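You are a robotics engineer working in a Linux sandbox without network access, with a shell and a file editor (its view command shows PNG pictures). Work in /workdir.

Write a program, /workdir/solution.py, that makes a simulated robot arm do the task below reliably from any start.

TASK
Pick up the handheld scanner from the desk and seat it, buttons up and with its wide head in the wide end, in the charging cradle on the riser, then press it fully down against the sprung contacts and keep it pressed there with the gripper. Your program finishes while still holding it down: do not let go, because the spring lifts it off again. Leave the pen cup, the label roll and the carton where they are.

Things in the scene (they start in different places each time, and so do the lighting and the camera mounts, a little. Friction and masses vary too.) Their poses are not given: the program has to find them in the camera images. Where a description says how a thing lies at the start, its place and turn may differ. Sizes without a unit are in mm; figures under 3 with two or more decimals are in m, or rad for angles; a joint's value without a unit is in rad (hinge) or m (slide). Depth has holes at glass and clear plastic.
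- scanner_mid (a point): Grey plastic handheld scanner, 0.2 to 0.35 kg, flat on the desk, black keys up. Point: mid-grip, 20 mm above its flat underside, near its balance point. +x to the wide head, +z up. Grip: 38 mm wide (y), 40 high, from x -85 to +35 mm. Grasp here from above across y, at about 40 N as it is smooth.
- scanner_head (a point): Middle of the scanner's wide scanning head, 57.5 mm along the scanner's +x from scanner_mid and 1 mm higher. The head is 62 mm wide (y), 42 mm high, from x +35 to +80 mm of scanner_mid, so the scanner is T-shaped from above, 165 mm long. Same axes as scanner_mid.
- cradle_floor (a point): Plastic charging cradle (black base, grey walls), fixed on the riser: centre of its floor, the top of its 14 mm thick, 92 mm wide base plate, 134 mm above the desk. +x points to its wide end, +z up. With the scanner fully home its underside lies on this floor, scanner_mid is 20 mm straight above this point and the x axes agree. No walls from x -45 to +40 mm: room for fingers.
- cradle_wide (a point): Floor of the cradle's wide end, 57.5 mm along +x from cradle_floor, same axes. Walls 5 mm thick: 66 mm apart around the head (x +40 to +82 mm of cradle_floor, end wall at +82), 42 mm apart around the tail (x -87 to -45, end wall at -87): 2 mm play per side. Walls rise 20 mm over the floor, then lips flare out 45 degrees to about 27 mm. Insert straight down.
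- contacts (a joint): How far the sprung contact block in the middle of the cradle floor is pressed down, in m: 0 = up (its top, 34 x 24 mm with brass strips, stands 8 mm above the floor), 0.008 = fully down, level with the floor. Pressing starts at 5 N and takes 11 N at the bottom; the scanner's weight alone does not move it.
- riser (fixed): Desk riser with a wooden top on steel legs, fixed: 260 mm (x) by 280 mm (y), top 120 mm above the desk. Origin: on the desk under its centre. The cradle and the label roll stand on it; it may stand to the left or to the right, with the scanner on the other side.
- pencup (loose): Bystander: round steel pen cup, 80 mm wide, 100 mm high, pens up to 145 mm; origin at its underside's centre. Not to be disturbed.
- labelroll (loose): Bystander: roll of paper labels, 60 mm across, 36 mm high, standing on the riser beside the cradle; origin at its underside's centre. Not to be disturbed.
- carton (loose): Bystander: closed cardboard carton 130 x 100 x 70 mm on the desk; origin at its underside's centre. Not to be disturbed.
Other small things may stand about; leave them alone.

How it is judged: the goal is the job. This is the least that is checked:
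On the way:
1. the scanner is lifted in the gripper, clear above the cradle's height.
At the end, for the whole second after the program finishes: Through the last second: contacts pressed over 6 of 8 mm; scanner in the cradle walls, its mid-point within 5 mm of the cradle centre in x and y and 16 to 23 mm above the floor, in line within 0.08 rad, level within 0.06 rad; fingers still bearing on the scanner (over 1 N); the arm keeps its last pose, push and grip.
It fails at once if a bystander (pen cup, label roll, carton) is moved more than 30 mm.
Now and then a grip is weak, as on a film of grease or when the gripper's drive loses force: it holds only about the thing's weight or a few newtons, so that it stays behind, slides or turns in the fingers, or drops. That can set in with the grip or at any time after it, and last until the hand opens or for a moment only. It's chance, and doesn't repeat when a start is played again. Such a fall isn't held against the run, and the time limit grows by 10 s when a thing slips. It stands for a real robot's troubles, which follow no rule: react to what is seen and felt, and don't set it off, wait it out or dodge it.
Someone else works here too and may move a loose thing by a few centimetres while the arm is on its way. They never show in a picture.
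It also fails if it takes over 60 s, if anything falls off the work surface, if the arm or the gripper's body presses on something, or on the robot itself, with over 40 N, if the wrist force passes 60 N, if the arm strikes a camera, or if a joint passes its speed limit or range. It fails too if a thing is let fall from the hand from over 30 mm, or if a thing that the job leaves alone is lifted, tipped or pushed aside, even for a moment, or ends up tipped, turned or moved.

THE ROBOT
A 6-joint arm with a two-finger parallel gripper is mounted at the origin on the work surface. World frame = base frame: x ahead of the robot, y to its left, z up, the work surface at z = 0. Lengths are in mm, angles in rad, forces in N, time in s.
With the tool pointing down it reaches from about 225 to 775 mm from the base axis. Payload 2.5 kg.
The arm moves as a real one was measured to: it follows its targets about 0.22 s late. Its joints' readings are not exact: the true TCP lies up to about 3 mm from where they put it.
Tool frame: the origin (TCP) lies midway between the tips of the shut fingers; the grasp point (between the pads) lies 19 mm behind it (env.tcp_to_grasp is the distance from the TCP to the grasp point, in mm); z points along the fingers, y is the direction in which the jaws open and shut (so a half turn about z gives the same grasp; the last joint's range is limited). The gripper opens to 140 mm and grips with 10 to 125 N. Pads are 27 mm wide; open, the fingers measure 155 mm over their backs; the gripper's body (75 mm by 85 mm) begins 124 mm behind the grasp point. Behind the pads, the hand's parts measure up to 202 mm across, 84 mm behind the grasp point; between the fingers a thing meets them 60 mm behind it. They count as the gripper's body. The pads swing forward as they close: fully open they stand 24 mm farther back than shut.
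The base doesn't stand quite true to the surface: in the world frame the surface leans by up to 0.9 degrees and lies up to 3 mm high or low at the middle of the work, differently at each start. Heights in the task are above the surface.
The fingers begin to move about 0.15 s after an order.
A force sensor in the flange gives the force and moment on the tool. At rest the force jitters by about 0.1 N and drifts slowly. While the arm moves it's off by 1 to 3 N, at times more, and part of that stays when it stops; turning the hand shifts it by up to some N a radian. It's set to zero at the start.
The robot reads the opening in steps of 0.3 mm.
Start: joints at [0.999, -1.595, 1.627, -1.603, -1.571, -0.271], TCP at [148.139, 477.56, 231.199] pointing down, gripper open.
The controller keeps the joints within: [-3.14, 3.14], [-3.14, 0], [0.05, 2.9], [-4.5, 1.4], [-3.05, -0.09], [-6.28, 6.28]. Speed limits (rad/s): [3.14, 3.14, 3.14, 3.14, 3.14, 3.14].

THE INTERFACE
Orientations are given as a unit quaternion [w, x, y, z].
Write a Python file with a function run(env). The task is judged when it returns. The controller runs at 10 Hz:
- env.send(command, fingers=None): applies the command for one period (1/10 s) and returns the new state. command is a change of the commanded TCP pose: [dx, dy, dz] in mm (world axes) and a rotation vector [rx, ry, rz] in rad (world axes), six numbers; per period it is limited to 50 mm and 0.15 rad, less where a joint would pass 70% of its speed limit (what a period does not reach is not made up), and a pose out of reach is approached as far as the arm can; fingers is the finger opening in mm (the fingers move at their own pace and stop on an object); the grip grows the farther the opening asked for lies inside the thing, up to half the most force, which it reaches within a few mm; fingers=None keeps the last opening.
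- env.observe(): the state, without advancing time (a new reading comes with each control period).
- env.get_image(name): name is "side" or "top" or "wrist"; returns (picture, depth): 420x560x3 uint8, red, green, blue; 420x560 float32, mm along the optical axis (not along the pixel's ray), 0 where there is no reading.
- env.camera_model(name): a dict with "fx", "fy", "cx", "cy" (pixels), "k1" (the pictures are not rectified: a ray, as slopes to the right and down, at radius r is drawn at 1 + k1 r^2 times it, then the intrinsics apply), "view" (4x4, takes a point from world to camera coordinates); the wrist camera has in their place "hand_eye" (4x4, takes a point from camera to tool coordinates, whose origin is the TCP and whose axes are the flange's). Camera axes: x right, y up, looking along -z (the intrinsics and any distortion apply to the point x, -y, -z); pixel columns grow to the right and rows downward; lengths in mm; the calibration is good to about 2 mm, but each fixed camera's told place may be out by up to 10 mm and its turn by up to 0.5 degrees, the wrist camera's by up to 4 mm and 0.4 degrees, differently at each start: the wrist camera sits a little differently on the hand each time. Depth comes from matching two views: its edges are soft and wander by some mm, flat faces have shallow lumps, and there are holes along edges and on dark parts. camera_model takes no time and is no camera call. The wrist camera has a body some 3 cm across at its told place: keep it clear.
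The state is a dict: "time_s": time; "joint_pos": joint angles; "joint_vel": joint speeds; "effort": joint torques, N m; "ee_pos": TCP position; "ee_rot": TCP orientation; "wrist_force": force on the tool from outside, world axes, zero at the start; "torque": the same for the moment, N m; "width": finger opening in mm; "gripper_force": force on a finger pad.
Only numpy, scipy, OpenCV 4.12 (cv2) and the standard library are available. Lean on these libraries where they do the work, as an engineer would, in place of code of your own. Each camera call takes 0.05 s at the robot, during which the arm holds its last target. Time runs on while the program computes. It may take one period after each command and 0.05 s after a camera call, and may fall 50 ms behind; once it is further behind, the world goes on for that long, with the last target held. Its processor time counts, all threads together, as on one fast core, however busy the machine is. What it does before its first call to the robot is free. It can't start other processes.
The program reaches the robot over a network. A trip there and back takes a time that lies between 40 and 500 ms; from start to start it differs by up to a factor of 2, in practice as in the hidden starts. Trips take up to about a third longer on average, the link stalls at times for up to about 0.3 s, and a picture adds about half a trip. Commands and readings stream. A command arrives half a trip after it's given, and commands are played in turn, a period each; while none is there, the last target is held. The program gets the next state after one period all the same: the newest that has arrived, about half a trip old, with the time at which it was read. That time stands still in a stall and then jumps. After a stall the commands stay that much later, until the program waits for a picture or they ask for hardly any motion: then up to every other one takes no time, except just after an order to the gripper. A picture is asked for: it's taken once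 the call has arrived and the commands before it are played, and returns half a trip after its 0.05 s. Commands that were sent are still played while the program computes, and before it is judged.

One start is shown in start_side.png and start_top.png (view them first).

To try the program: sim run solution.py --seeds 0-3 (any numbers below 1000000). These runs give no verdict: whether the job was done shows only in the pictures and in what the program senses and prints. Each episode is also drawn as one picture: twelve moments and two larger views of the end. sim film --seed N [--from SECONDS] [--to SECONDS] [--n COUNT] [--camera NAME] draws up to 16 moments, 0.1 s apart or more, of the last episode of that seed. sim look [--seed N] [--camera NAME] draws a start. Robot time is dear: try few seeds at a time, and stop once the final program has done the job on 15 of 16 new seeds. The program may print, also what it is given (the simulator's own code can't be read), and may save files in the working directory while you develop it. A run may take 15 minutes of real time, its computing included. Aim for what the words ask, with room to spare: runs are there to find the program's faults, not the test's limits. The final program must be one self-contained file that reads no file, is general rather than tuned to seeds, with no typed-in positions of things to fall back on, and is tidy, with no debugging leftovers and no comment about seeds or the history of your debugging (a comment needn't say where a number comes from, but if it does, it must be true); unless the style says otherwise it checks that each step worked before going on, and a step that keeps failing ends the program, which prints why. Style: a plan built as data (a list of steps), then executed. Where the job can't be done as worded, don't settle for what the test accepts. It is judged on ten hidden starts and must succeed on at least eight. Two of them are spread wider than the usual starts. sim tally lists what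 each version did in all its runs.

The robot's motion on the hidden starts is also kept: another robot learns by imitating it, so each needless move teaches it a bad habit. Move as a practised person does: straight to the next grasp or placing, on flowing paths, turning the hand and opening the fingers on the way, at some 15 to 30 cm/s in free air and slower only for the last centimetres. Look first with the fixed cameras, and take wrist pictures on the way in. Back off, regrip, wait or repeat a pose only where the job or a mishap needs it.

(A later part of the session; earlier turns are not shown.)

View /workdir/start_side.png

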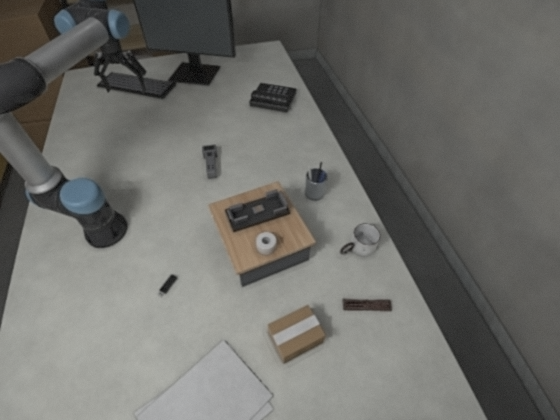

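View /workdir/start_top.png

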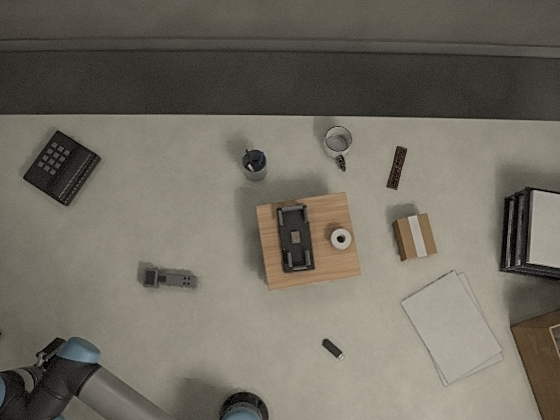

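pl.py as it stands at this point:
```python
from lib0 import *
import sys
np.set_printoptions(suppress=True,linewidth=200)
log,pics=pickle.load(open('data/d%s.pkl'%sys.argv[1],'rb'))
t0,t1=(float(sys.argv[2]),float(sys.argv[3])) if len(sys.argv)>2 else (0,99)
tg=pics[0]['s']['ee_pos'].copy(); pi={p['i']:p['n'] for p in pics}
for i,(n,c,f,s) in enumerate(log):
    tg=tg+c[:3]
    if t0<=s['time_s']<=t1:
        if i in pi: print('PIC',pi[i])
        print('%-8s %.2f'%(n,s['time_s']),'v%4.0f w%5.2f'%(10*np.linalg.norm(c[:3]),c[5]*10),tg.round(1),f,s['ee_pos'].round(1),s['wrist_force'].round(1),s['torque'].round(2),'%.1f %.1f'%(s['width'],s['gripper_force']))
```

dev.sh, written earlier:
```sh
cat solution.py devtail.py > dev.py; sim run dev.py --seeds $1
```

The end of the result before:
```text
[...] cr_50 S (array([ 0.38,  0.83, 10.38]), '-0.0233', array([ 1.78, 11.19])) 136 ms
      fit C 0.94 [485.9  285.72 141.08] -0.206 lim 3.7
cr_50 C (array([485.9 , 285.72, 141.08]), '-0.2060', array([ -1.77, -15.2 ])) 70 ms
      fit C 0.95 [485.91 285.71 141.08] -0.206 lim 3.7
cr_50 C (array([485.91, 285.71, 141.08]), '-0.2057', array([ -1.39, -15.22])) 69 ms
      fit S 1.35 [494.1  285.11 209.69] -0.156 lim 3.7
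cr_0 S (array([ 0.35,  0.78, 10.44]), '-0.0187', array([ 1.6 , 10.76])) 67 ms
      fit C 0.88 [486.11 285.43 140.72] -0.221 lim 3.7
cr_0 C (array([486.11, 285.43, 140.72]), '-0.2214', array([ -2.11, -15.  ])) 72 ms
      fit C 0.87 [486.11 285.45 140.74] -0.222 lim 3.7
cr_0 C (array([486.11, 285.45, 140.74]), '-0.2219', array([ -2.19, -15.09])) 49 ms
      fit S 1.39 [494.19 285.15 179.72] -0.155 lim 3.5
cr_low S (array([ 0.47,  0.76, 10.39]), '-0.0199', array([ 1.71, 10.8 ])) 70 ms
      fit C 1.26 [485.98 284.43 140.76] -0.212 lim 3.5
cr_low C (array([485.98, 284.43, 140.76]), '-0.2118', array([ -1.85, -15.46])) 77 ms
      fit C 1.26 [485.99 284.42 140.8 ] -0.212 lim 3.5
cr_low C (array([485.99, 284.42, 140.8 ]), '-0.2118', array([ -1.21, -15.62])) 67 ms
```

```bash
cd /workdir; bash dev.sh 1-2
```

```text
seed 1: ran (13.92 s, 0.28 s of it while the program computed)
  peaks (forces smoothed over 0.04 s; joint_speed as a share of its limit): {'wrist_N': 19.22, 'joint_speed': 0.22}
  printed:
        0.0 survey   S3.7 C3.9 S (446.4 363.8 -0.4 y0.202 t0.041) C (394.8 -131.3 132.9 y0.217 t0.004) H -
        2.7 approach S1.1 S (452.3 354.4 3.9 y0.207 t0.011) C (394.8 -131.3 132.9 y0.217 t0.004) H -
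        7.4 aim      S1.3 C1.1 S (384.3 -101.7 209.4 y0.225 t0.002) C (402.9 -145.0 136.9 y0.241 t0.011) H (-0.1 -2.2 14.4 y-0.008 t0.002)
    Seated, off by [0.2 0.1 0.3] mm, 0.009 rad out of line, 0.001 rad out of level; holding it down with 20 N.
       11.4 confirm  S1.6 C1.7 S (402.8 -144.8 136.9 y0.238 t0.013) C (402.6 -144.9 136.6 y0.247 t0.011) H (-0.3 -2.6 14.3 y-0.004 t0.005)
      log 20299680 after: Fz 16.1 -> 16.1
seed 2: ran (16.73 s, 0.27 s of it while the program computed)
  peaks (forces smoothed over 0.04 s; joint_speed as a share of its limit): {'wrist_N': 17.0, 'joint_speed': 0.28}; upsets: ['scanner was moved 19 mm at 3.9 s']
  printed:
        0.0 survey   S3.2 C4.2 S (462.7 -281.6 -0.8 y-2.835 t0.042) C (574.0 207.5 134.6 y-0.265 t0.004) H -
        4.5 approach S1.4 S (473.6 -296.1 -3.1 y-2.798 t0.009) C (574.0 207.5 134.6 y-0.265 t0.004) H -
        9.8 aim      S1.0 C1.1 S (582.9 173.7 212.8 y-0.342 t0.003) C (565.6 207.8 136.5 y-0.252 t0.017) H (-1.6 0.6 12.2 y-3.130 t0.002)
    Seated, off by [-0.1  0.8  0.1] mm, 0.008 rad out of line, 0.002 rad out of level; holding it down with 18 N.
       14.2 confirm  S6.0 S1.6 C1.1 S (565.4 208.1 136.1 y-0.248 t0.019) C (565.2 207.3 136.0 y-0.256 t0.017) H (-1.1 0.8 12.2 y-3.133 t0.003)
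      log 30008512 after: Fz 16.1 -> 16.1
seed 1 drawn, picture: /workdir/pics/film_8_1.png
seed 2 drawn, picture: /workdir/pics/film_8_2.png
2 run
```

View /workdir/pics/film_8_2.png

```bash
cd /workdir; python3 pl.py 30008512; python3 pl.py 20299680 7 13
```

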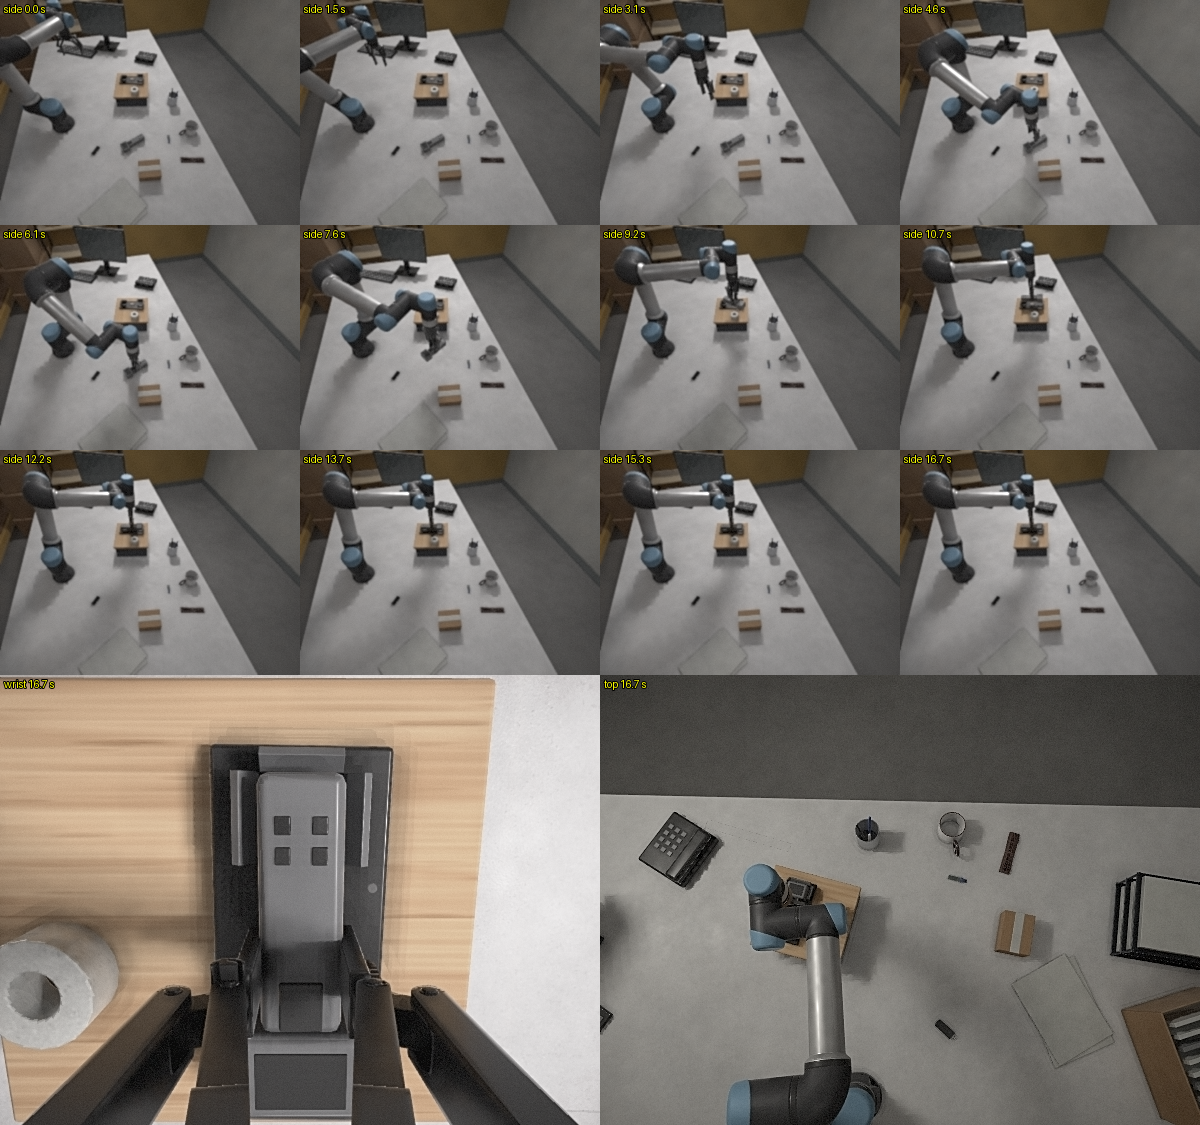

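```text
PIC top
approach 0.47 v  43 w-0.05 [149.8 473.6 231.2] 70.0 [148.1 477.6 231.2] [ 0.1 -0.1 -0. ] [-0. -0.  0.] 139.9 0.0
approach 0.57 v  68 w-0.08 [152.4 467.3 231.2] 70.0 [148.1 477.6 231.2] [-0.  -0.2  0. ] [ 0.  0. -0.] 139.9 0.0
approach 0.67 v 133 w-0.16 [157.5 455.  231.2] 70.0 [148.4 477.1 231.2] [ 0.1  0.5 -0.3] [0.04 0.01 0.  ] 139.9 0.0
approach 0.74 v 187 w-0.22 [164.7 437.7 231.2] 70.0 [149.  475.5 231.2] [-0.1  0.4 -0.5] [ 0.06  0.02 -0.  ] 128.2 0.0
approach 0.88 v 240 w-0.28 [173.9 415.6 231.2] 70.0 [151.4 469.7 231.2] [ 0.1  0.3 -0.1] [ 0.09  0.03 -0.01] 94.9 0.0
approach 0.97 v 266 w-0.31 [184.1 391.  231.2] 70.0 [154.9 461.6 231.2] [-0.4  1.   0.9] [0.08 0.04 0.01] 71.3 0.0
approach 1.05 v 266 w-0.31 [194.4 366.5 231.2] 70.0 [158.8 452.6 231.3] [-0.2  0.5  0.1] [ 0.1   0.05 -0.01] 69.9 0.0
approach 1.17 v 266 w-0.31 [204.6 341.9 231.2] 70.0 [167.3 433.1 231.5] [-0.7  0.2  0.3] [ 0.07  0.03 -0.  ] 69.9 0.0
approach 1.26 v 266 w-0.31 [214.8 317.4 231.2] 70.0 [175.6 414.1 231.7] [-0.5 -0.4 -0.3] [0.05 0.02 0.01] 69.9 0.0
approach 1.38 v 266 w-0.31 [225.  292.8 231.2] 70.0 [187.1 387.2 231.8] [ 0.1 -0.7 -0.8] [ 0.01 -0.    0.  ] 69.9 0.0
approach 1.48 v 266 w-0.31 [235.2 268.3 231.2] 70.0 [197.3 363.3 231.8] [-0.  -0.1 -1.4] [ 0.01 -0.   -0.01] 69.9 0.0
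approach 1.57 v 266 w-0.31 [245.5 243.7 231.2] 70.0 [207.5 338.9 231.8] [-0.5  0.6  0.3] [-0.01 -0.02  0.  ] 69.9 0.0
approach 1.68 v 266 w-0.31 [255.7 219.2 231.2] 70.0 [217.8 314.5 231.8] [-0.2  0.  -0.2] [-0.01 -0.01  0.  ] 69.9 0.0
approach 1.77 v 266 w-0.31 [265.9 194.6 231.2] 70.0 [228.  290.  231.7] [-0.3 -0.4  0. ] [-0.02 -0.02 -0.01] 69.9 0.0
approach 1.88 v 266 w-0.31 [276.1 170.1 231.2] 70.0 [238.3 265.5 231.6] [-0.3 -0.9  0.6] [-0.02 -0.02 -0.01] 69.9 0.0
approach 1.98 v 266 w-0.31 [286.3 145.5 231.2] 70.0 [248.5 241.  231.5] [-0.7  0.  -1. ] [-0.01 -0.01 -0.01] 69.9 0.0
approach 2.05 v 266 w-0.31 [296.5 121.  231.2] 70.0 [256.1 222.7 231.5] [-0.2 -1.   0. ] [-0.02 -0.02 -0.02] 69.9 0.0
approach 2.17 v 266 w-0.31 [306.8  96.4 231.2] 70.0 [268.  194.2 231.4] [-0.6 -0.4  0.1] [-0.02 -0.03 -0.01] 69.9 0.0
approach 2.27 v 266 w-0.31 [317.   71.9 231.2] 70.0 [279.1 167.8 231.4] [ 0.1 -0.4 -0.2] [-0.02 -0.03 -0.01] 69.9 0.0
approach 2.37 v 266 w-0.31 [327.2  47.3 231.2] 70.0 [288.4 145.4 231.3] [-0.7  0.2 -0. ] [-0.03 -0.03  0.  ] 69.9 0.0
approach 2.48 v 266 w-0.31 [337.4  22.7 231.2] 70.0 [299.4 119.  231.2] [-1.  -0.8 -0.6] [-0.01 -0.02 -0.02] 69.9 0.0
approach 2.58 v 266 w-0.31 [347.6  -1.8 231.2] 70.0 [309.6  94.6 231.3] [-0.5 -0.3  0.9] [-0.02 -0.04 -0.01] 69.9 0.0
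approach 2.67 v 266 w-0.31 [357.9 -26.4 231.2] 70.0 [319.7  70.1 231.3] [-1.1 -0.3 -0.5] [-0.04 -0.05 -0.01] 69.9 0.0
approach 2.76 v 266 w-0.31 [368.1 -50.9 230.6] 70.0 [328.2  49.7 231.3] [-0.5  0.6 -1.2] [-0.04 -0.04 -0.01] 69.9 0.0
approach 2.88 v 266 w-0.31 [378.3 -75.4 229.2] 70.0 [340.   21.2 231.4] [-1.1 -0.2 -0.5] [-0.03 -0.04 -0.01] 69.9 0.0
approach 2.97 v 266 w-0.31 [388.5 -99.9 226.9] 70.0 [349.3  -1.3 231.4] [-0.5 -1.1  0.5] [-0.04 -0.04 -0.01] 69.9 0.0
approach 3.08 v 266 w-0.31 [ 398.6 -124.2  223.5] 70.0 [360.3 -27.9 231.2] [-0.5 -0.7 -0.2] [-0.03 -0.04 -0.01] 69.9 0.0
approach 3.17 v 266 w-0.31 [ 408.6 -148.4  218.8] 70.0 [369.6 -50.5 230.5] [-0.5 -0.5  0.1] [-0.04 -0.05 -0.02] 69.9 0.0
approach 3.26 v 266 w-0.30 [ 418.6 -172.2  212.4] 70.0 [378.9 -72.9 229.2] [-1.2 -1.1 -0.5] [-0.04 -0.06 -0.02] 69.9 0.0
approach 3.38 v 266 w-0.29 [ 428.2 -195.5  204. ] 70.0 [ 390.6 -101.5  226.3] [-1.  -1.2  0.9] [-0.05 -0.05 -0.02] 69.9 0.0
approach 3.48 v 266 w-0.28 [ 437.5 -217.8  193. ] 70.0 [ 400.7 -125.9  222.7] [-1.4 -0.6  0.1] [-0.05 -0.06 -0.02] 69.9 0.0
approach 3.58 v 266 w-0.26 [ 446.2 -238.6  178.8] 70.0 [ 410.7 -150.   217.6] [-0.3 -0.5  0.8] [-0.06 -0.06 -0.01] 69.9 0.0
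approach 3.67 v 265 w-0.23 [ 453.7 -256.7  160.9] 70.0 [ 419.6 -171.7  211.5] [-0.9 -1.9  0.9] [-0.07 -0.06 -0.01] 69.9 0.0
approach 3.77 v 265 w-0.18 [ 459.6 -270.8  139.3] 70.0 [ 429.9 -196.8  201.8] [-1.4 -0.2  0.8] [-0.07 -0.06 -0.01] 69.9 0.0
approach 3.84 v 235 w-0.10 [ 463.  -279.1  117.5] 70.0 [ 436.  -211.6  194.3] [-1.2 -0.7  1.5] [-0.09 -0.08 -0.02] 69.9 0.0
approach 3.97 v 182 w-0.04 [ 464.5 -282.6   99.7] 70.0 [ 446.5 -237.1  176.4] [-0.2 -0.9  0.4] [-0.11 -0.08 -0.01] 69.9 0.0
approach 4.08 v 130 w-0.01 [ 465.  -283.8   86.8] 70.0 [ 454.1 -255.7  156.7] [ 0.4 -1.7  0.2] [-0.15 -0.09 -0.01] 69.9 0.0
approach 4.17 v  76 w-0.00 [ 465.1 -283.9   79.2] 70.0 [ 458.8 -267.4  138.2] [-2.4 -0.9  0.4] [-0.17 -0.11 -0.02] 69.9 0.0
PIC wrist
grasp    4.58 v  65 w 0.07 [ 466.5 -286.2   73.3] 70.0 [ 464.9 -283.4   83.4] [-1.  -0.7  0.3] [-0.09 -0.08 -0.02] 69.9 0.0
grasp    4.68 v 116 w 0.11 [ 469.  -289.9   62.6] 70.0 [ 465.  -283.7   80.9] [-1.  -1.4  0.4] [-0.06 -0.08 -0.02] 69.9 0.0
grasp    4.73 v 129 w 0.11 [ 471.4 -293.4   50.5] 70.0 [ 465.  -283.8   80.2] [-0.4 -0.9  0.8] [-0.06 -0.06 -0.01] 69.9 0.0
grasp    4.73 v 110 w 0.07 [ 472.9 -295.6   39.8] 70.0 [ 465.  -283.8   80.2] [-0.4 -0.9  0.8] [-0.06 -0.06 -0.01] 69.9 0.0
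grasp    4.98 v  82 w 0.02 [ 473.4 -296.3   31.6] 70.0 [ 467.5 -287.7   69.1] [-1.  -1.1 -1. ] [-0.05 -0.04 -0.01] 69.9 0.0
grasp    5.09 v  61 w 0.00 [ 473.4 -296.2   25.5] 70.0 [ 468.6 -289.2   64.6] [-0.7 -1.1  0.1] [-0.02 -0.04 -0.01] 69.9 0.0
grasp    5.19 v  50 w 0.00 [ 473.5 -296.2   20.6] 70.0 [ 470.  -291.3   58.1] [-0.9 -0.9  0.3] [-0.04 -0.03 -0.02] 69.9 0.0
grasp    5.29 v  50 w 0.00 [ 473.5 -296.2   15.6] 70.0 [ 471.4 -293.4   49.1] [-1.1 -0.3 -0.2] [-0.04 -0.01 -0.02] 69.9 0.0
grasp    5.39 v  50 w 0.00 [ 473.5 -296.2   10.7] 70.0 [ 472.4 -294.9   40.3] [-1.4 -0.5 -0.2] [-0.04 -0.   -0.03] 69.9 0.0
grasp    5.49 v  28 w 0.00 [ 473.6 -296.2    7.9] 70.0 [ 473.  -295.7   32.8] [-1.3 -0.8  0.2] [-0.03 -0.01 -0.02] 69.9 0.0
grasp    5.58 v   0 w 0.00 [ 473.6 -296.2    7.9] 34.8 [ 473.2 -296.    27.4] [-1.4 -0.5  0.4] [-0.02 -0.01 -0.02] 69.9 0.0
grasp    5.69 v   0 w 0.00 [ 473.6 -296.2    7.9] 34.8 [ 473.4 -296.2   20.9] [-0.7 -0.8  0.2] [-0.02 -0.01 -0.01] 69.9 0.0
grasp    5.79 v   0 w 0.00 [ 473.6 -296.2    7.9] 34.8 [ 473.5 -296.1   15.8] [-0.9 -0.6  0.1] [-0.02 -0.   -0.02] 69.9 0.0
grasp    5.86 v   0 w 0.00 [ 473.6 -296.2    7.9] 34.8 [ 473.5 -296.2   12.9] [-1.1 -1.5  0.1] [-0.01  0.   -0.01] 69.9 0.0
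grasp    5.97 v   0 w 0.00 [ 473.6 -296.2    7.9] 34.8 [ 473.5 -296.1    9.8] [-1.1 -0.7  0.1] [-0.02 -0.   -0.01] 61.9 0.0
grasp    6.06 v   0 w 0.00 [ 473.6 -296.2    7.9] 34.8 [ 473.5 -296.1    8.8] [-3.2  2.   9.4] [ 1.95  1.02 -0.09] 41.6 4.1
grasp    6.19 v   0 w 0.00 [ 473.6 -296.2    7.9] 34.8 [ 473.7 -296.4    8.8] [-4.1  1.7 13.9] [1.06 1.15 0.02] 36.3 43.4
carry    6.27 v  41 w 0.00 [ 473.6 -296.1   12. ] None [ 473.8 -296.5    8.8] [-4.   1.7 14.8] [1.17 1.28 0.03] 36.3 43.5
carry    6.39 v  71 w 0.00 [ 473.6 -296.1   19.1] None [ 473.9 -296.5    8.8] [-4.2  1.8 15.4] [1.24 1.33 0.04] 36.3 43.6
carry    6.49 v 137 w 0.01 [ 473.6 -295.8   32.8] None [ 473.9 -296.5    8.8] [-4.4  1.8 15.9] [1.27 1.36 0.03] 36.3 43.6
carry    6.59 v 192 w 0.04 [ 473.8 -295.    52. ] None [ 473.8 -296.4    8.9] [-1.3 -0.4  5.6] [0.27 0.29 0.02] 36.3 43.0
carry    6.65 v 246 w 0.09 [ 474.2 -293.3   76.6] None [ 473.6 -296.2    9.1] [-0.9 -0.7 -4.1] [ 0.    0.06 -0.01] 36.3 42.9
carry    6.78 v 269 w 0.16 [ 474.9 -290.2  103.3] None [ 473.3 -295.8   13.8] [-0.5 -1.2 -4.6] [-0.01  0.04 -0.02] 36.3 42.9
carry    6.89 v 269 w 0.24 [ 476.  -285.6  129.8] None [ 473.3 -295.7   23.1] [-0.6 -1.1 -3.9] [-0.02  0.04 -0.02] 36.3 42.9
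carry    6.97 v 269 w 0.35 [ 477.5 -278.9  155.8] None [ 473.5 -295.5   33.1] [-0.8 -1.3 -4.4] [-0.02  0.04 -0.01] 36.3 42.9
carry    7.09 v 269 w 0.49 [ 479.7 -269.5  180.9] None [ 474.1 -294.5   56.1] [-1.  -1.1 -3.9] [-0.04  0.03 -0.03] 36.3 42.9
carry    7.18 v 269 w 0.68 [ 482.6 -256.6  204.2] None [ 474.8 -293.    77.1] [-1.1 -1.3 -3.5] [-0.05  0.02 -0.03] 36.3 42.9
carry    7.29 v 268 w 0.92 [ 486.7 -239.   224.1] None [ 475.9 -289.7  104.2] [-1.2 -1.9 -3.3] [-0.06  0.04 -0.01] 36.3 42.9
carry    7.35 v 265 w 1.15 [ 491.7 -217.   238. ] None [ 476.6 -287.   119.2] [-1.7 -0.8 -3.6] [-0.08  0.04 -0.02] 36.3 42.9
carry    7.47 v 242 w 1.20 [ 496.9 -194.2  244.1] None [ 478.6 -278.9  151.2] [-0.8 -2.2 -3. ] [-0.1   0.05 -0.02] 36.3 42.9
carry    7.57 v 234 w 1.20 [ 502.1 -171.5  245. ] None [ 480.6 -270.3  173.9] [-0.8 -1.3 -2.7] [-0.13  0.05 -0.03] 36.3 42.9
carry    7.69 v 234 w 1.20 [ 507.4 -148.7  245. ] None [ 484.5 -253.6  202. ] [-1.  -2.  -3.4] [-0.14  0.05 -0.03] 36.3 42.9
carry    7.77 v 234 w 1.20 [ 512.6 -125.9  245. ] None [ 487.5 -240.6  216.1] [-1.9 -1.1 -2.9] [-0.11  0.04 -0.03] 36.3 42.9
carry    7.89 v 234 w 1.20 [ 517.8 -103.2  245. ] None [ 493.3 -215.2  232.7] [-0.8 -2.1 -1.9] [-0.06  0.03 -0.01] 36.3 42.9
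carry    7.99 v 234 w 1.20 [523.  -80.4 245. ] None [ 498.2 -193.3  239.5] [-1.2 -0.2 -2.3] [-0.03  0.02 -0.01] 36.3 42.9
carry    8.08 v 234 w 1.20 [528.2 -57.6 245. ] None [ 502.7 -172.7  242.4] [-0.5 -0.4 -2.4] [-0.03  0.02 -0.01] 36.3 42.9
carry    8.18 v 234 w 1.20 [533.5 -34.9 245. ] None [ 507.9 -150.1  243.8] [-0.2 -1.3 -2.4] [-0.03  0.01 -0.01] 36.3 42.9
carry    8.28 v 234 w 1.20 [538.7 -12.1 245. ] None [ 513.  -127.4  244.3] [-0.5 -0.7 -3.2] [-0.02  0.01 -0.01] 36.3 42.9
carry    8.39 v 234 w 1.20 [543.9  10.6 245. ] None [ 518.7 -102.8  244.6] [ 0.7 -0.5 -3.9] [-0.03  0.   -0.01] 36.3 42.9
carry    8.48 v 234 w 1.20 [549.1  33.4 245. ] None [523.4 -82.  244.7] [ 1.  -1.  -3.3] [-0.03  0.   -0.01] 36.3 42.9
carry    8.58 v 234 w 1.20 [554.3  56.2 245. ] None [528.6 -59.3 244.7] [ 0.4 -0.5 -4.5] [-0.03  0.01 -0.01] 36.3 42.9
carry    8.68 v 234 w 1.20 [559.6  78.9 245. ] None [533.9 -36.6 244.7] [ 0.5  0.2 -3.4] [-0.03  0.   -0.  ] 36.3 42.9
carry    8.78 v 234 w 1.20 [564.8 101.7 244.5] None [539.  -13.8 244.8] [ 0.2 -0.3 -3.4] [-0.03 -0.    0.01] 36.3 42.9
carry    8.88 v 234 w 1.20 [570.  124.5 242.9] None [544.3   8.9 244.8] [-0.2  0.3 -3.7] [-0.04 -0.01  0.01] 36.3 42.9
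carry    8.99 v 233 w 1.18 [575.1 146.9 239.4] None [549.9  33.5 244.8] [-1.1  0.4 -2.4] [-0.03 -0.03  0.01] 36.3 42.9
carry    9.05 v 200 w 0.98 [579.4 165.6 233.9] None [552.9  46.7 244.8] [ 0.2  0.1 -2.7] [-0.03 -0.03  0.01] 36.3 42.9
carry    9.19 v 163 w 0.71 [582.5 179.2 225.5] None [560.4  78.9 244.6] [ 0.5  1.2 -3.9] [-0.02 -0.02  0.01] 36.3 42.9
carry    9.28 v 111 w 0.31 [583.9 185.1 216.2] None [564.7  97.9 243.9] [ 0.2  0.7 -3.6] [-0.03 -0.02  0.  ] 36.3 42.9
carry    9.38 v  57 w 0.04 [584.1 185.9 210.6] None [570.3 122.3 241.8] [-0.7  1.2 -2.7] [ 0.03 -0.04  0.02] 36.3 42.9
PIC wrist
insert   10.02 v  51 w 0.04 [581.  189.  207.9] None [583.8 185.2 211.2] [-0.8  1.5 -3.1] [-0.   -0.05  0.02] 36.3 42.9
insert   10.08 v  84 w 0.06 [576.1 194.  203.3] None [583.8 185.5 210.7] [-0.5  1.5 -3.1] [-0.01 -0.04  0.02] 36.3 42.9
insert   10.22 v  85 w 0.06 [571.5 198.7 197.9] None [583.6 186.  210.2] [-0.2  1.1 -2.9] [-0.07 -0.08  0.01] 36.3 42.9
insert   10.29 v  84 w 0.05 [567.5 202.8 191.8] None [582.6 187.2 209. ] [ 0.   0.9 -3.2] [-0.07 -0.11  0.01] 36.3 42.9
insert   10.41 v  73 w 0.03 [564.8 205.6 185.6] None [579.3 190.6 205.9] [-0.4  1.2 -2.7] [-0.04 -0.06  0.01] 36.3 42.9
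insert   10.51 v  57 w 0.01 [563.7 206.8 180.1] None [575.7 194.4 202.1] [-0.4  1.6 -2.7] [-0.04 -0.04  0.01] 36.3 42.9
insert   10.62 v  43 w 0.00 [563.6 207.  175.8] None [571.4 198.7 196.7] [-0.3  1.8 -3.2] [-0.02 -0.01  0.01] 36.3 42.9
insert   10.69 v  34 w 0.00 [563.7 207.1 172.4] None [568.8 201.4 192.5] [ 0.1  2.3 -2.8] [-0.01  0.02  0.01] 36.3 42.9
insert   10.82 v  33 w 0.00 [563.7 207.1 169.2] None [565.7 204.6 185.4] [-0.8  1.1 -3.1] [-0.01  0.01  0.02] 36.3 42.9
insert   10.90 v  33 w 0.00 [563.7 207.2 165.9] None [564.6 205.8 181.2] [-0.3  1.4 -2.6] [-0.03  0.01  0.01] 36.3 42.9
insert   11.02 v  32 w 0.00 [563.7 207.2 162.7] None [563.9 206.6 176.1] [-0.8  1.3 -2.8] [-0.04 -0.01  0.02] 36.3 42.9
press    11.10 v  25 w 0.00 [563.8 207.2 160.2] None [563.7 206.8 173. ] [-0.8  1.8 -2.8] [-0.04 -0.01  0.01] 36.3 42.9
press    11.22 v  25 w 0.00 [563.8 207.3 157.7] None [563.6 207.  168.9] [-0.7  1.9 -2.5] [-0.05 -0.02  0.01] 36.3 42.9
press    11.32 v  25 w 0.00 [563.8 207.3 155.2] None [563.6 207.1 165.6] [-0.9  1.3 -2.6] [-0.04 -0.03  0.01] 36.3 42.9
press    11.42 v  25 w 0.00 [563.8 207.3 152.7] None [563.6 207.2 162.6] [-0.5  1.7 -2.6] [-0.04 -0.02  0.02] 36.3 42.9
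press    11.50 v  17 w 0.00 [563.8 207.4 151. ] None [563.6 207.2 160.4] [-0.7  1.2 -3. ] [-0.06 -0.02  0.01] 36.3 42.9
press    11.62 v  11 w 0.00 [563.8 207.4 149.8] None [563.6 207.3 157.3] [-0.6  2.  -3.3] [-0.06 -0.02  0.01] 36.3 42.9
press    11.71 v   7 w 0.00 [563.8 207.4 149.1] None [563.7 207.3 155.3] [-2.   0.9  3. ] [-0.16  0.58  0.02] 36.3 43.4
press    11.81 v   5 w 0.00 [563.8 207.4 148.7] None [563.7 207.3 153.3] [-2.1  0.9  4.6] [-0.2   0.73  0.02] 36.3 43.5
press    11.90 v   3 w 0.00 [563.8 207.4 148.4] None [563.8 207.3 151.9] [-2.8  0.9  5.5] [-0.24  0.84  0.02] 36.3 43.6
press    12.01 v  10 w 0.00 [563.8 207.4 149.4] None [563.8 207.4 150.6] [-2.9  0.8  6.5] [-0.26  0.94  0.02] 36.3 43.7
press    12.08 v   5 w 0.00 [563.8 207.4 148.8] None [563.9 207.4 150. ] [-2.9  0.7  6.5] [-0.27  0.99  0.02] 36.3 43.7
press    12.19 v   4 w 0.00 [563.8 207.4 148.5] None [563.9 207.3 149.4] [-3.3  1.   6.8] [-0.28  1.02  0.03] 36.3 43.8
press    12.31 v   1 w 0.00 [563.8 207.4 148.3] None [563.9 207.4 149.5] [-3.1  0.8  6.8] [-0.29  1.06  0.01] 36.3 43.8
press    12.42 v   3 w 0.00 [563.8 207.4 148. ] None [563.9 207.4 149.4] [-3.2  0.7  6.9] [-0.3   1.09  0.02] 36.3 43.8
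press    12.48 v   3 w 0.00 [563.8 207.4 147.7] None [563.9 207.4 149.3] [-3.2  0.6  6.9] [-0.3   1.09  0.02] 36.3 43.8
press    12.58 v   4 w 0.00 [563.8 207.4 148.1] None [563.9 207.4 149.1] [-3.4  0.5  7. ] [-0.31  1.1   0.02] 36.3 43.8
press    12.71 v   1 w 0.00 [563.8 207.4 148. ] None [563.9 207.4 148.8] [-3.5  0.4  7.6] [-0.31  1.13  0.03] 36.3 43.8
press    12.82 v   2 w 0.00 [563.8 207.4 147.8] None [563.9 207.4 148.5] [-3.8  0.6  7.6] [-0.32  1.14  0.02] 36.3 43.8
press    12.89 v   2 w 0.00 [563.8 207.4 147.6] None [563.9 207.4 148.5] [-3.9  0.8  7.8] [-0.32  1.15  0.02] 36.3 43.8
press    12.97 v   2 w 0.00 [563.9 207.4 147.4] None [563.9 207.4 148.6] [-4.   0.5  7.8] [-0.32  1.16  0.02] 36.3 43.8
press    13.09 v   3 w 0.00 [563.9 207.4 147.2] None [563.9 207.4 148.5] [-3.9  0.6  7.7] [-0.32  1.18  0.03] 36.3 43.8
press    13.22 v   0 w 0.00 [563.9 207.4 147.2] None [563.9 207.4 148.3] [-4.2  0.5  8.7] [-0.32  1.26  0.03] 36.3 44.0
press    13.29 v   0 w 0.00 [563.9 207.4 147.2] None [563.9 207.4 148.3] [-4.3  0.7 10.3] [-0.34  1.34  0.03] 36.3 44.1
press    13.41 v   0 w 0.00 [563.9 207.4 147.2] None [564.  207.4 148.3] [-5.2  0.2 12.4] [-0.42  1.67  0.02] 36.3 44.4
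press    13.50 v   0 w 0.00 [563.8 207.4 147.1] None [564.  207.4 148.3] [-5.6  0.2 13.4] [-0.44  1.77  0.  ] 36.3 44.4
press    13.62 v   1 w 0.00 [563.8 207.4 147.1] None [564.  207.4 148.3] [-5.8  0.2 13.9] [-0.46  1.86  0.01] 36.3 44.5
press    13.69 v   1 w 0.00 [563.8 207.4 147. ] None [564.  207.4 148.3] [-6.1  0.1 14.2] [-0.48  1.92  0.  ] 36.3 44.5
PIC wrist
confirm  14.21 v   0 w 0.00 [563.8 207.4 147. ] None [564.  207.4 148.2] [-6.5 -0.1 16.1] [-0.54  2.1   0.01] 36.3 44.7
after    14.32 v   0 w 0.00 [563.8 207.4 147. ] None [564.  207.4 148.2] [-6.5  0.1 16.1] [-0.54  2.12  0.01] 36.3 44.7
after    14.43 v   0 w 0.00 [563.8 207.4 147. ] None [564.  207.4 148.2] [-6.4 -0.  16.2] [-0.54  2.12  0.01] 36.3 44.7
after    14.51 v   0 w 0.00 [563.8 207.4 147. ] None [564.  207.4 148.2] [-6.5  0.1 16.2] [-0.54  2.11  0.  ] 36.3 44.7
after    14.62 v   0 w 0.00 [563.8 207.4 147. ] None [564.  207.5 148.2] [-6.5  0.1 16.3] [-0.54  2.11  0.01] 36.3 44.7
after    14.72 v   0 w 0.00 [563.8 207.4 147. ] None [564.  207.4 148.2] [-6.4 -0.1 16.4] [-0.54  2.11  0.01] 36.3 44.7
after    14.82 v   0 w 0.00 [563.8 207.4 147. ] None [564.  207.4 148.2] [-6.5 -0.1 16.2] [-0.54  2.11  0.01] 36.3 44.7
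after    14.93 v   0 w 0.00 [563.8 207.4 147. ] None [564.  207.4 148.2] [-6.5  0.  16.1] [-0.55  2.11  0.  ] 36.3 44.7
after    15.03 v   0 w 0.00 [563.8 207.4 147. ] None [564.  207.4 148.2] [-6.4 -0.  16.3] [-0.54  2.11  0.01] 36.3 44.7
after    15.12 v   0 w 0.00 [563.8 207.4 147. ] None [564.1 207.4 148.2] [-6.5  0.1 16.2] [-0.55  2.11  0.01] 36.3 44.7
after    15.22 v   0 w 0.00 [563.8 207.4 147. ] None [564.  207.4 148.2] [-6.4 -0.  16.1] [-0.54  2.11  0.01] 36.3 44.7
carry    7.08 v  57 w 0.00 [ 383.  -116.5  208.9] None [391.2 -69.7 238.1] [-4.  -0.4 -2. ] [-0.16  0.05 -0.01] 36.3 41.2
PIC wrist
insert   7.55 v  54 w 0.02 [ 385.9 -120.7  207.1] None [ 383.1 -115.1  210.6] [-3.9 -0.3 -3. ] [-0.04  0.02 -0.01] 36.3 41.2
insert   7.66 v  88 w 0.04 [ 390.5 -127.4  203.8] None [ 382.9 -115.9  209.4] [-3.7 -0.3 -2.7] [-0.03  0.01 -0.  ] 36.3 41.2
insert   7.75 v  88 w 0.03 [ 395.  -133.8  199.8] None [ 383.1 -116.5  208.9] [-3.6 -0.2 -2.1] [ 0.04  0.05 -0.  ] 36.3 41.2
insert   7.84 v  88 w 0.03 [ 399.2 -139.9  195. ] None [ 384.4 -118.4  207.9] [-4.2  0.9 -2.5] [ 0.07  0.07 -0.  ] 36.3 41.2
insert   7.95 v  79 w 0.02 [ 402.3 -144.4  189.3] None [ 387.5 -123.   205.7] [-3.2 -0.  -2.1] [ 0.02  0.03 -0.01] 36.3 41.2
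insert   8.06 v  62 w 0.01 [ 403.8 -146.6  183.7] None [ 391.7 -129.   202.3] [-4.4  1.1 -2.5] [0.   0.01 0.  ] 36.3 41.2
insert   8.16 v  47 w 0.00 [ 404.  -147.   179.1] None [ 395.7 -134.8  198.2] [-2.9  0.1 -2.9] [-0.02 -0.02  0.  ] 36.3 41.2
insert   8.26 v  36 w 0.00 [ 403.9 -147.   175.5] None [ 399.1 -139.9  193.2] [-4.  -0.6 -2.7] [-0.05 -0.04 -0.01] 36.3 41.2
insert   8.37 v  34 w 0.00 [ 403.9 -147.   172. ] None [ 401.7 -143.6  187.6] [-4.  -0.5 -2.2] [-0.05 -0.05 -0.01] 36.3 41.2
insert   8.45 v  34 w 0.00 [ 403.9 -147.   168.6] None [ 402.7 -145.2  183.4] [-3.2 -0.  -3.3] [-0.03 -0.03 -0.01] 36.3 41.2
insert   8.52 v  33 w 0.00 [ 403.8 -147.   165.3] None [ 403.2 -146.   180.5] [-3.9 -0.1 -2.5] [-0.02 -0.04 -0.  ] 36.3 41.2
press    8.62 v  25 w 0.00 [ 403.8 -147.   162.8] None [ 403.6 -146.5  176.5] [-3.7  0.2 -3. ] [-0.01 -0.02  0.  ] 36.3 41.2
press    8.76 v  25 w 0.00 [ 403.8 -147.   160.3] None [ 403.7 -146.8  171.3] [-3.4 -0.  -2.8] [ 0.01 -0.03 -0.  ] 36.3 41.2
press    8.86 v  25 w 0.00 [ 403.7 -147.1  157.8] None [ 403.7 -146.9  168. ] [-3.8 -0.4 -2.2] [-0.01 -0.03 -0.  ] 36.3 41.2
press    8.96 v  25 w 0.00 [ 403.7 -147.1  155.3] None [ 403.7 -146.9  165. ] [-4.1  0.  -3.1] [ 0.01 -0.02 -0.  ] 36.3 41.2
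press    9.07 v  17 w 0.00 [ 403.7 -147.1  153.6] None [ 403.6 -146.9  162. ] [-3.4 -0.2 -2.7] [-0.01 -0.02 -0.01] 36.3 41.2
press    9.13 v  11 w 0.00 [ 403.7 -147.1  152.5] None [ 403.7 -146.9  160.3] [-3.6 -0.5 -2.4] [-0.01 -0.03 -0.01] 36.3 41.2
press    9.25 v   7 w 0.00 [ 403.7 -147.1  151.8] None [ 403.7 -147.   157.7] [-4.6  1.2  3.6] [ 0.41  0.52 -0.01] 36.3 41.7
press    9.33 v   5 w 0.00 [ 403.7 -147.1  151.3] None [ 403.7 -147.   155.9] [-5.2  1.5  4.8] [ 0.5   0.63 -0.01] 36.3 41.9
press    9.45 v   3 w 0.00 [ 403.7 -147.1  151. ] None [ 403.7 -147.   154.1] [-5.5  1.2  6. ] [ 0.58  0.76 -0.02] 36.3 42.0
press    9.54 v  10 w 0.00 [ 403.7 -147.1  152. ] None [ 403.7 -147.   153.1] [-5.5  1.7  6.8] [ 0.62  0.83 -0.02] 36.3 42.0
press    9.66 v   5 w 0.00 [ 403.7 -147.1  151.4] None [ 403.7 -147.   152.2] [-5.9  1.5  7.8] [ 0.67  0.88 -0.01] 36.3 42.1
press    9.76 v   4 w 0.00 [ 403.7 -147.1  151.1] None [ 403.7 -147.   151.8] [-5.9  1.7  8. ] [ 0.67  0.88 -0.01] 36.3 42.1
press    9.83 v   1 w 0.00 [ 403.7 -147.1  151. ] None [ 403.7 -147.   151.9] [-5.9  1.8  8. ] [ 0.69  0.91 -0.01] 36.3 42.1
press    9.95 v   3 w 0.00 [ 403.7 -147.1  150.7] None [ 403.7 -147.   151.9] [-6.2  1.8  7.9] [ 0.7   0.94 -0.01] 36.3 42.1
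press    10.05 v   3 w 0.00 [ 403.7 -147.1  150.4] None [ 403.7 -147.   151.7] [-6.   1.9  8.2] [ 0.71  0.94 -0.02] 36.3 42.1
press    10.16 v   4 w 0.00 [ 403.7 -147.1  150.8] None [ 403.7 -147.1  151.5] [-6.   1.5  8.2] [ 0.72  0.96 -0.02] 36.3 42.2
press    10.22 v   1 w 0.00 [ 403.7 -147.1  150.7] None [ 403.7 -147.   151.4] [-5.7  1.7  8. ] [ 0.73  0.96 -0.02] 36.3 42.2
press    10.37 v   2 w 0.00 [ 403.7 -147.1  150.5] None [ 403.8 -147.1  151.3] [-7.   2.2 12.3] [ 1.    1.34 -0.01] 36.3 42.6
press    10.44 v   1 w 0.00 [ 403.7 -147.1  150.4] None [ 403.8 -147.1  151.3] [-6.5  2.  11.8] [ 0.94  1.25 -0.01] 36.3 42.5
press    10.55 v   1 w 0.00 [ 403.7 -147.1  150.3] None [ 403.8 -147.1  151.2] [-6.6  2.2 12.1] [ 0.97  1.3  -0.02] 36.3 42.5
press    10.66 v   2 w 0.00 [ 403.7 -147.1  150.1] None [ 403.8 -147.1  151.2] [-7.5  2.7 14.4] [ 1.17  1.57 -0.02] 36.3 42.7
press    10.73 v   1 w 0.00 [ 403.7 -147.1  150.3] None [ 403.8 -147.1  151.2] [-7.9  2.8 15.7] [ 1.29  1.74 -0.02] 36.3 42.8
press    10.86 v   1 w 0.00 [ 403.7 -147.1  150.4] None [ 403.8 -147.1  151.2] [-8.2  3.2 17.5] [ 1.38  1.85 -0.01] 36.3 43.0
press    10.96 v   0 w 0.00 [ 403.7 -147.1  150.4] None [ 403.9 -147.2  151.2] [-8.1  3.2 18.8] [ 1.42  1.92 -0.02] 36.3 43.1
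PIC wrist
confirm  11.42 v   0 w 0.00 [ 403.7 -147.1  150.4] None [ 403.9 -147.2  151.2] [-7.4  2.5 16.2] [1.2  1.59 0.  ] 36.3 42.9
after    11.53 v   0 w 0.00 [ 403.7 -147.1  150.4] None [ 403.9 -147.2  151.2] [-7.2  2.4 16.1] [ 1.2   1.59 -0.01] 36.3 42.9
after    11.62 v   0 w 0.00 [ 403.7 -147.1  150.4] None [ 403.9 -147.2  151.2] [-7.4  2.5 16. ] [ 1.19  1.58 -0.01] 36.3 42.9
after    11.73 v   0 w 0.00 [ 403.7 -147.1  150.4] None [ 403.9 -147.2  151.2] [-7.3  2.5 15.9] [ 1.19  1.57 -0.01] 36.3 42.9
after    11.83 v   0 w 0.00 [ 403.7 -147.1  150.4] None [ 403.9 -147.2  151.2] [-7.3  2.5 16.1] [ 1.2   1.58 -0.01] 36.3 42.9
after    11.93 v   0 w 0.00 [ 403.7 -147.1  150.4] None [ 403.9 -147.2  151.2] [-7.2  2.4 16.1] [ 1.19  1.58 -0.  ] 36.3 42.9
after    12.03 v   0 w 0.00 [ 403.7 -147.1  150.4] None [ 403.9 -147.2  151.2] [-7.1  2.4 16.2] [ 1.19  1.58 -0.01] 36.3 42.9
after    12.09 v   0 w 0.00 [ 403.7 -147.1  150.4] None [ 403.9 -147.2  151.2] [-7.2  2.4 16.1] [ 1.19  1.58 -0.  ] 36.3 42.9
after    12.22 v   0 w 0.00 [ 403.7 -147.1  150.4] None [ 403.9 -147.2  151.2] [-7.2  2.3 16.2] [ 1.19  1.58 -0.01] 36.3 42.9
after    12.32 v   0 w 0.00 [ 403.7 -147.1  150.4] None [ 403.9 -147.2  151.2] [-7.1  2.5 16.1] [ 1.19  1.58 -0.01] 36.3 42.9
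after    12.43 v   0 w 0.00 [ 403.7 -147.1  150.4] None [ 403.9 -147.2  151.2] [-7.3  2.3 16.1] [ 1.18  1.58 -0.01] 36.3 42.9
```

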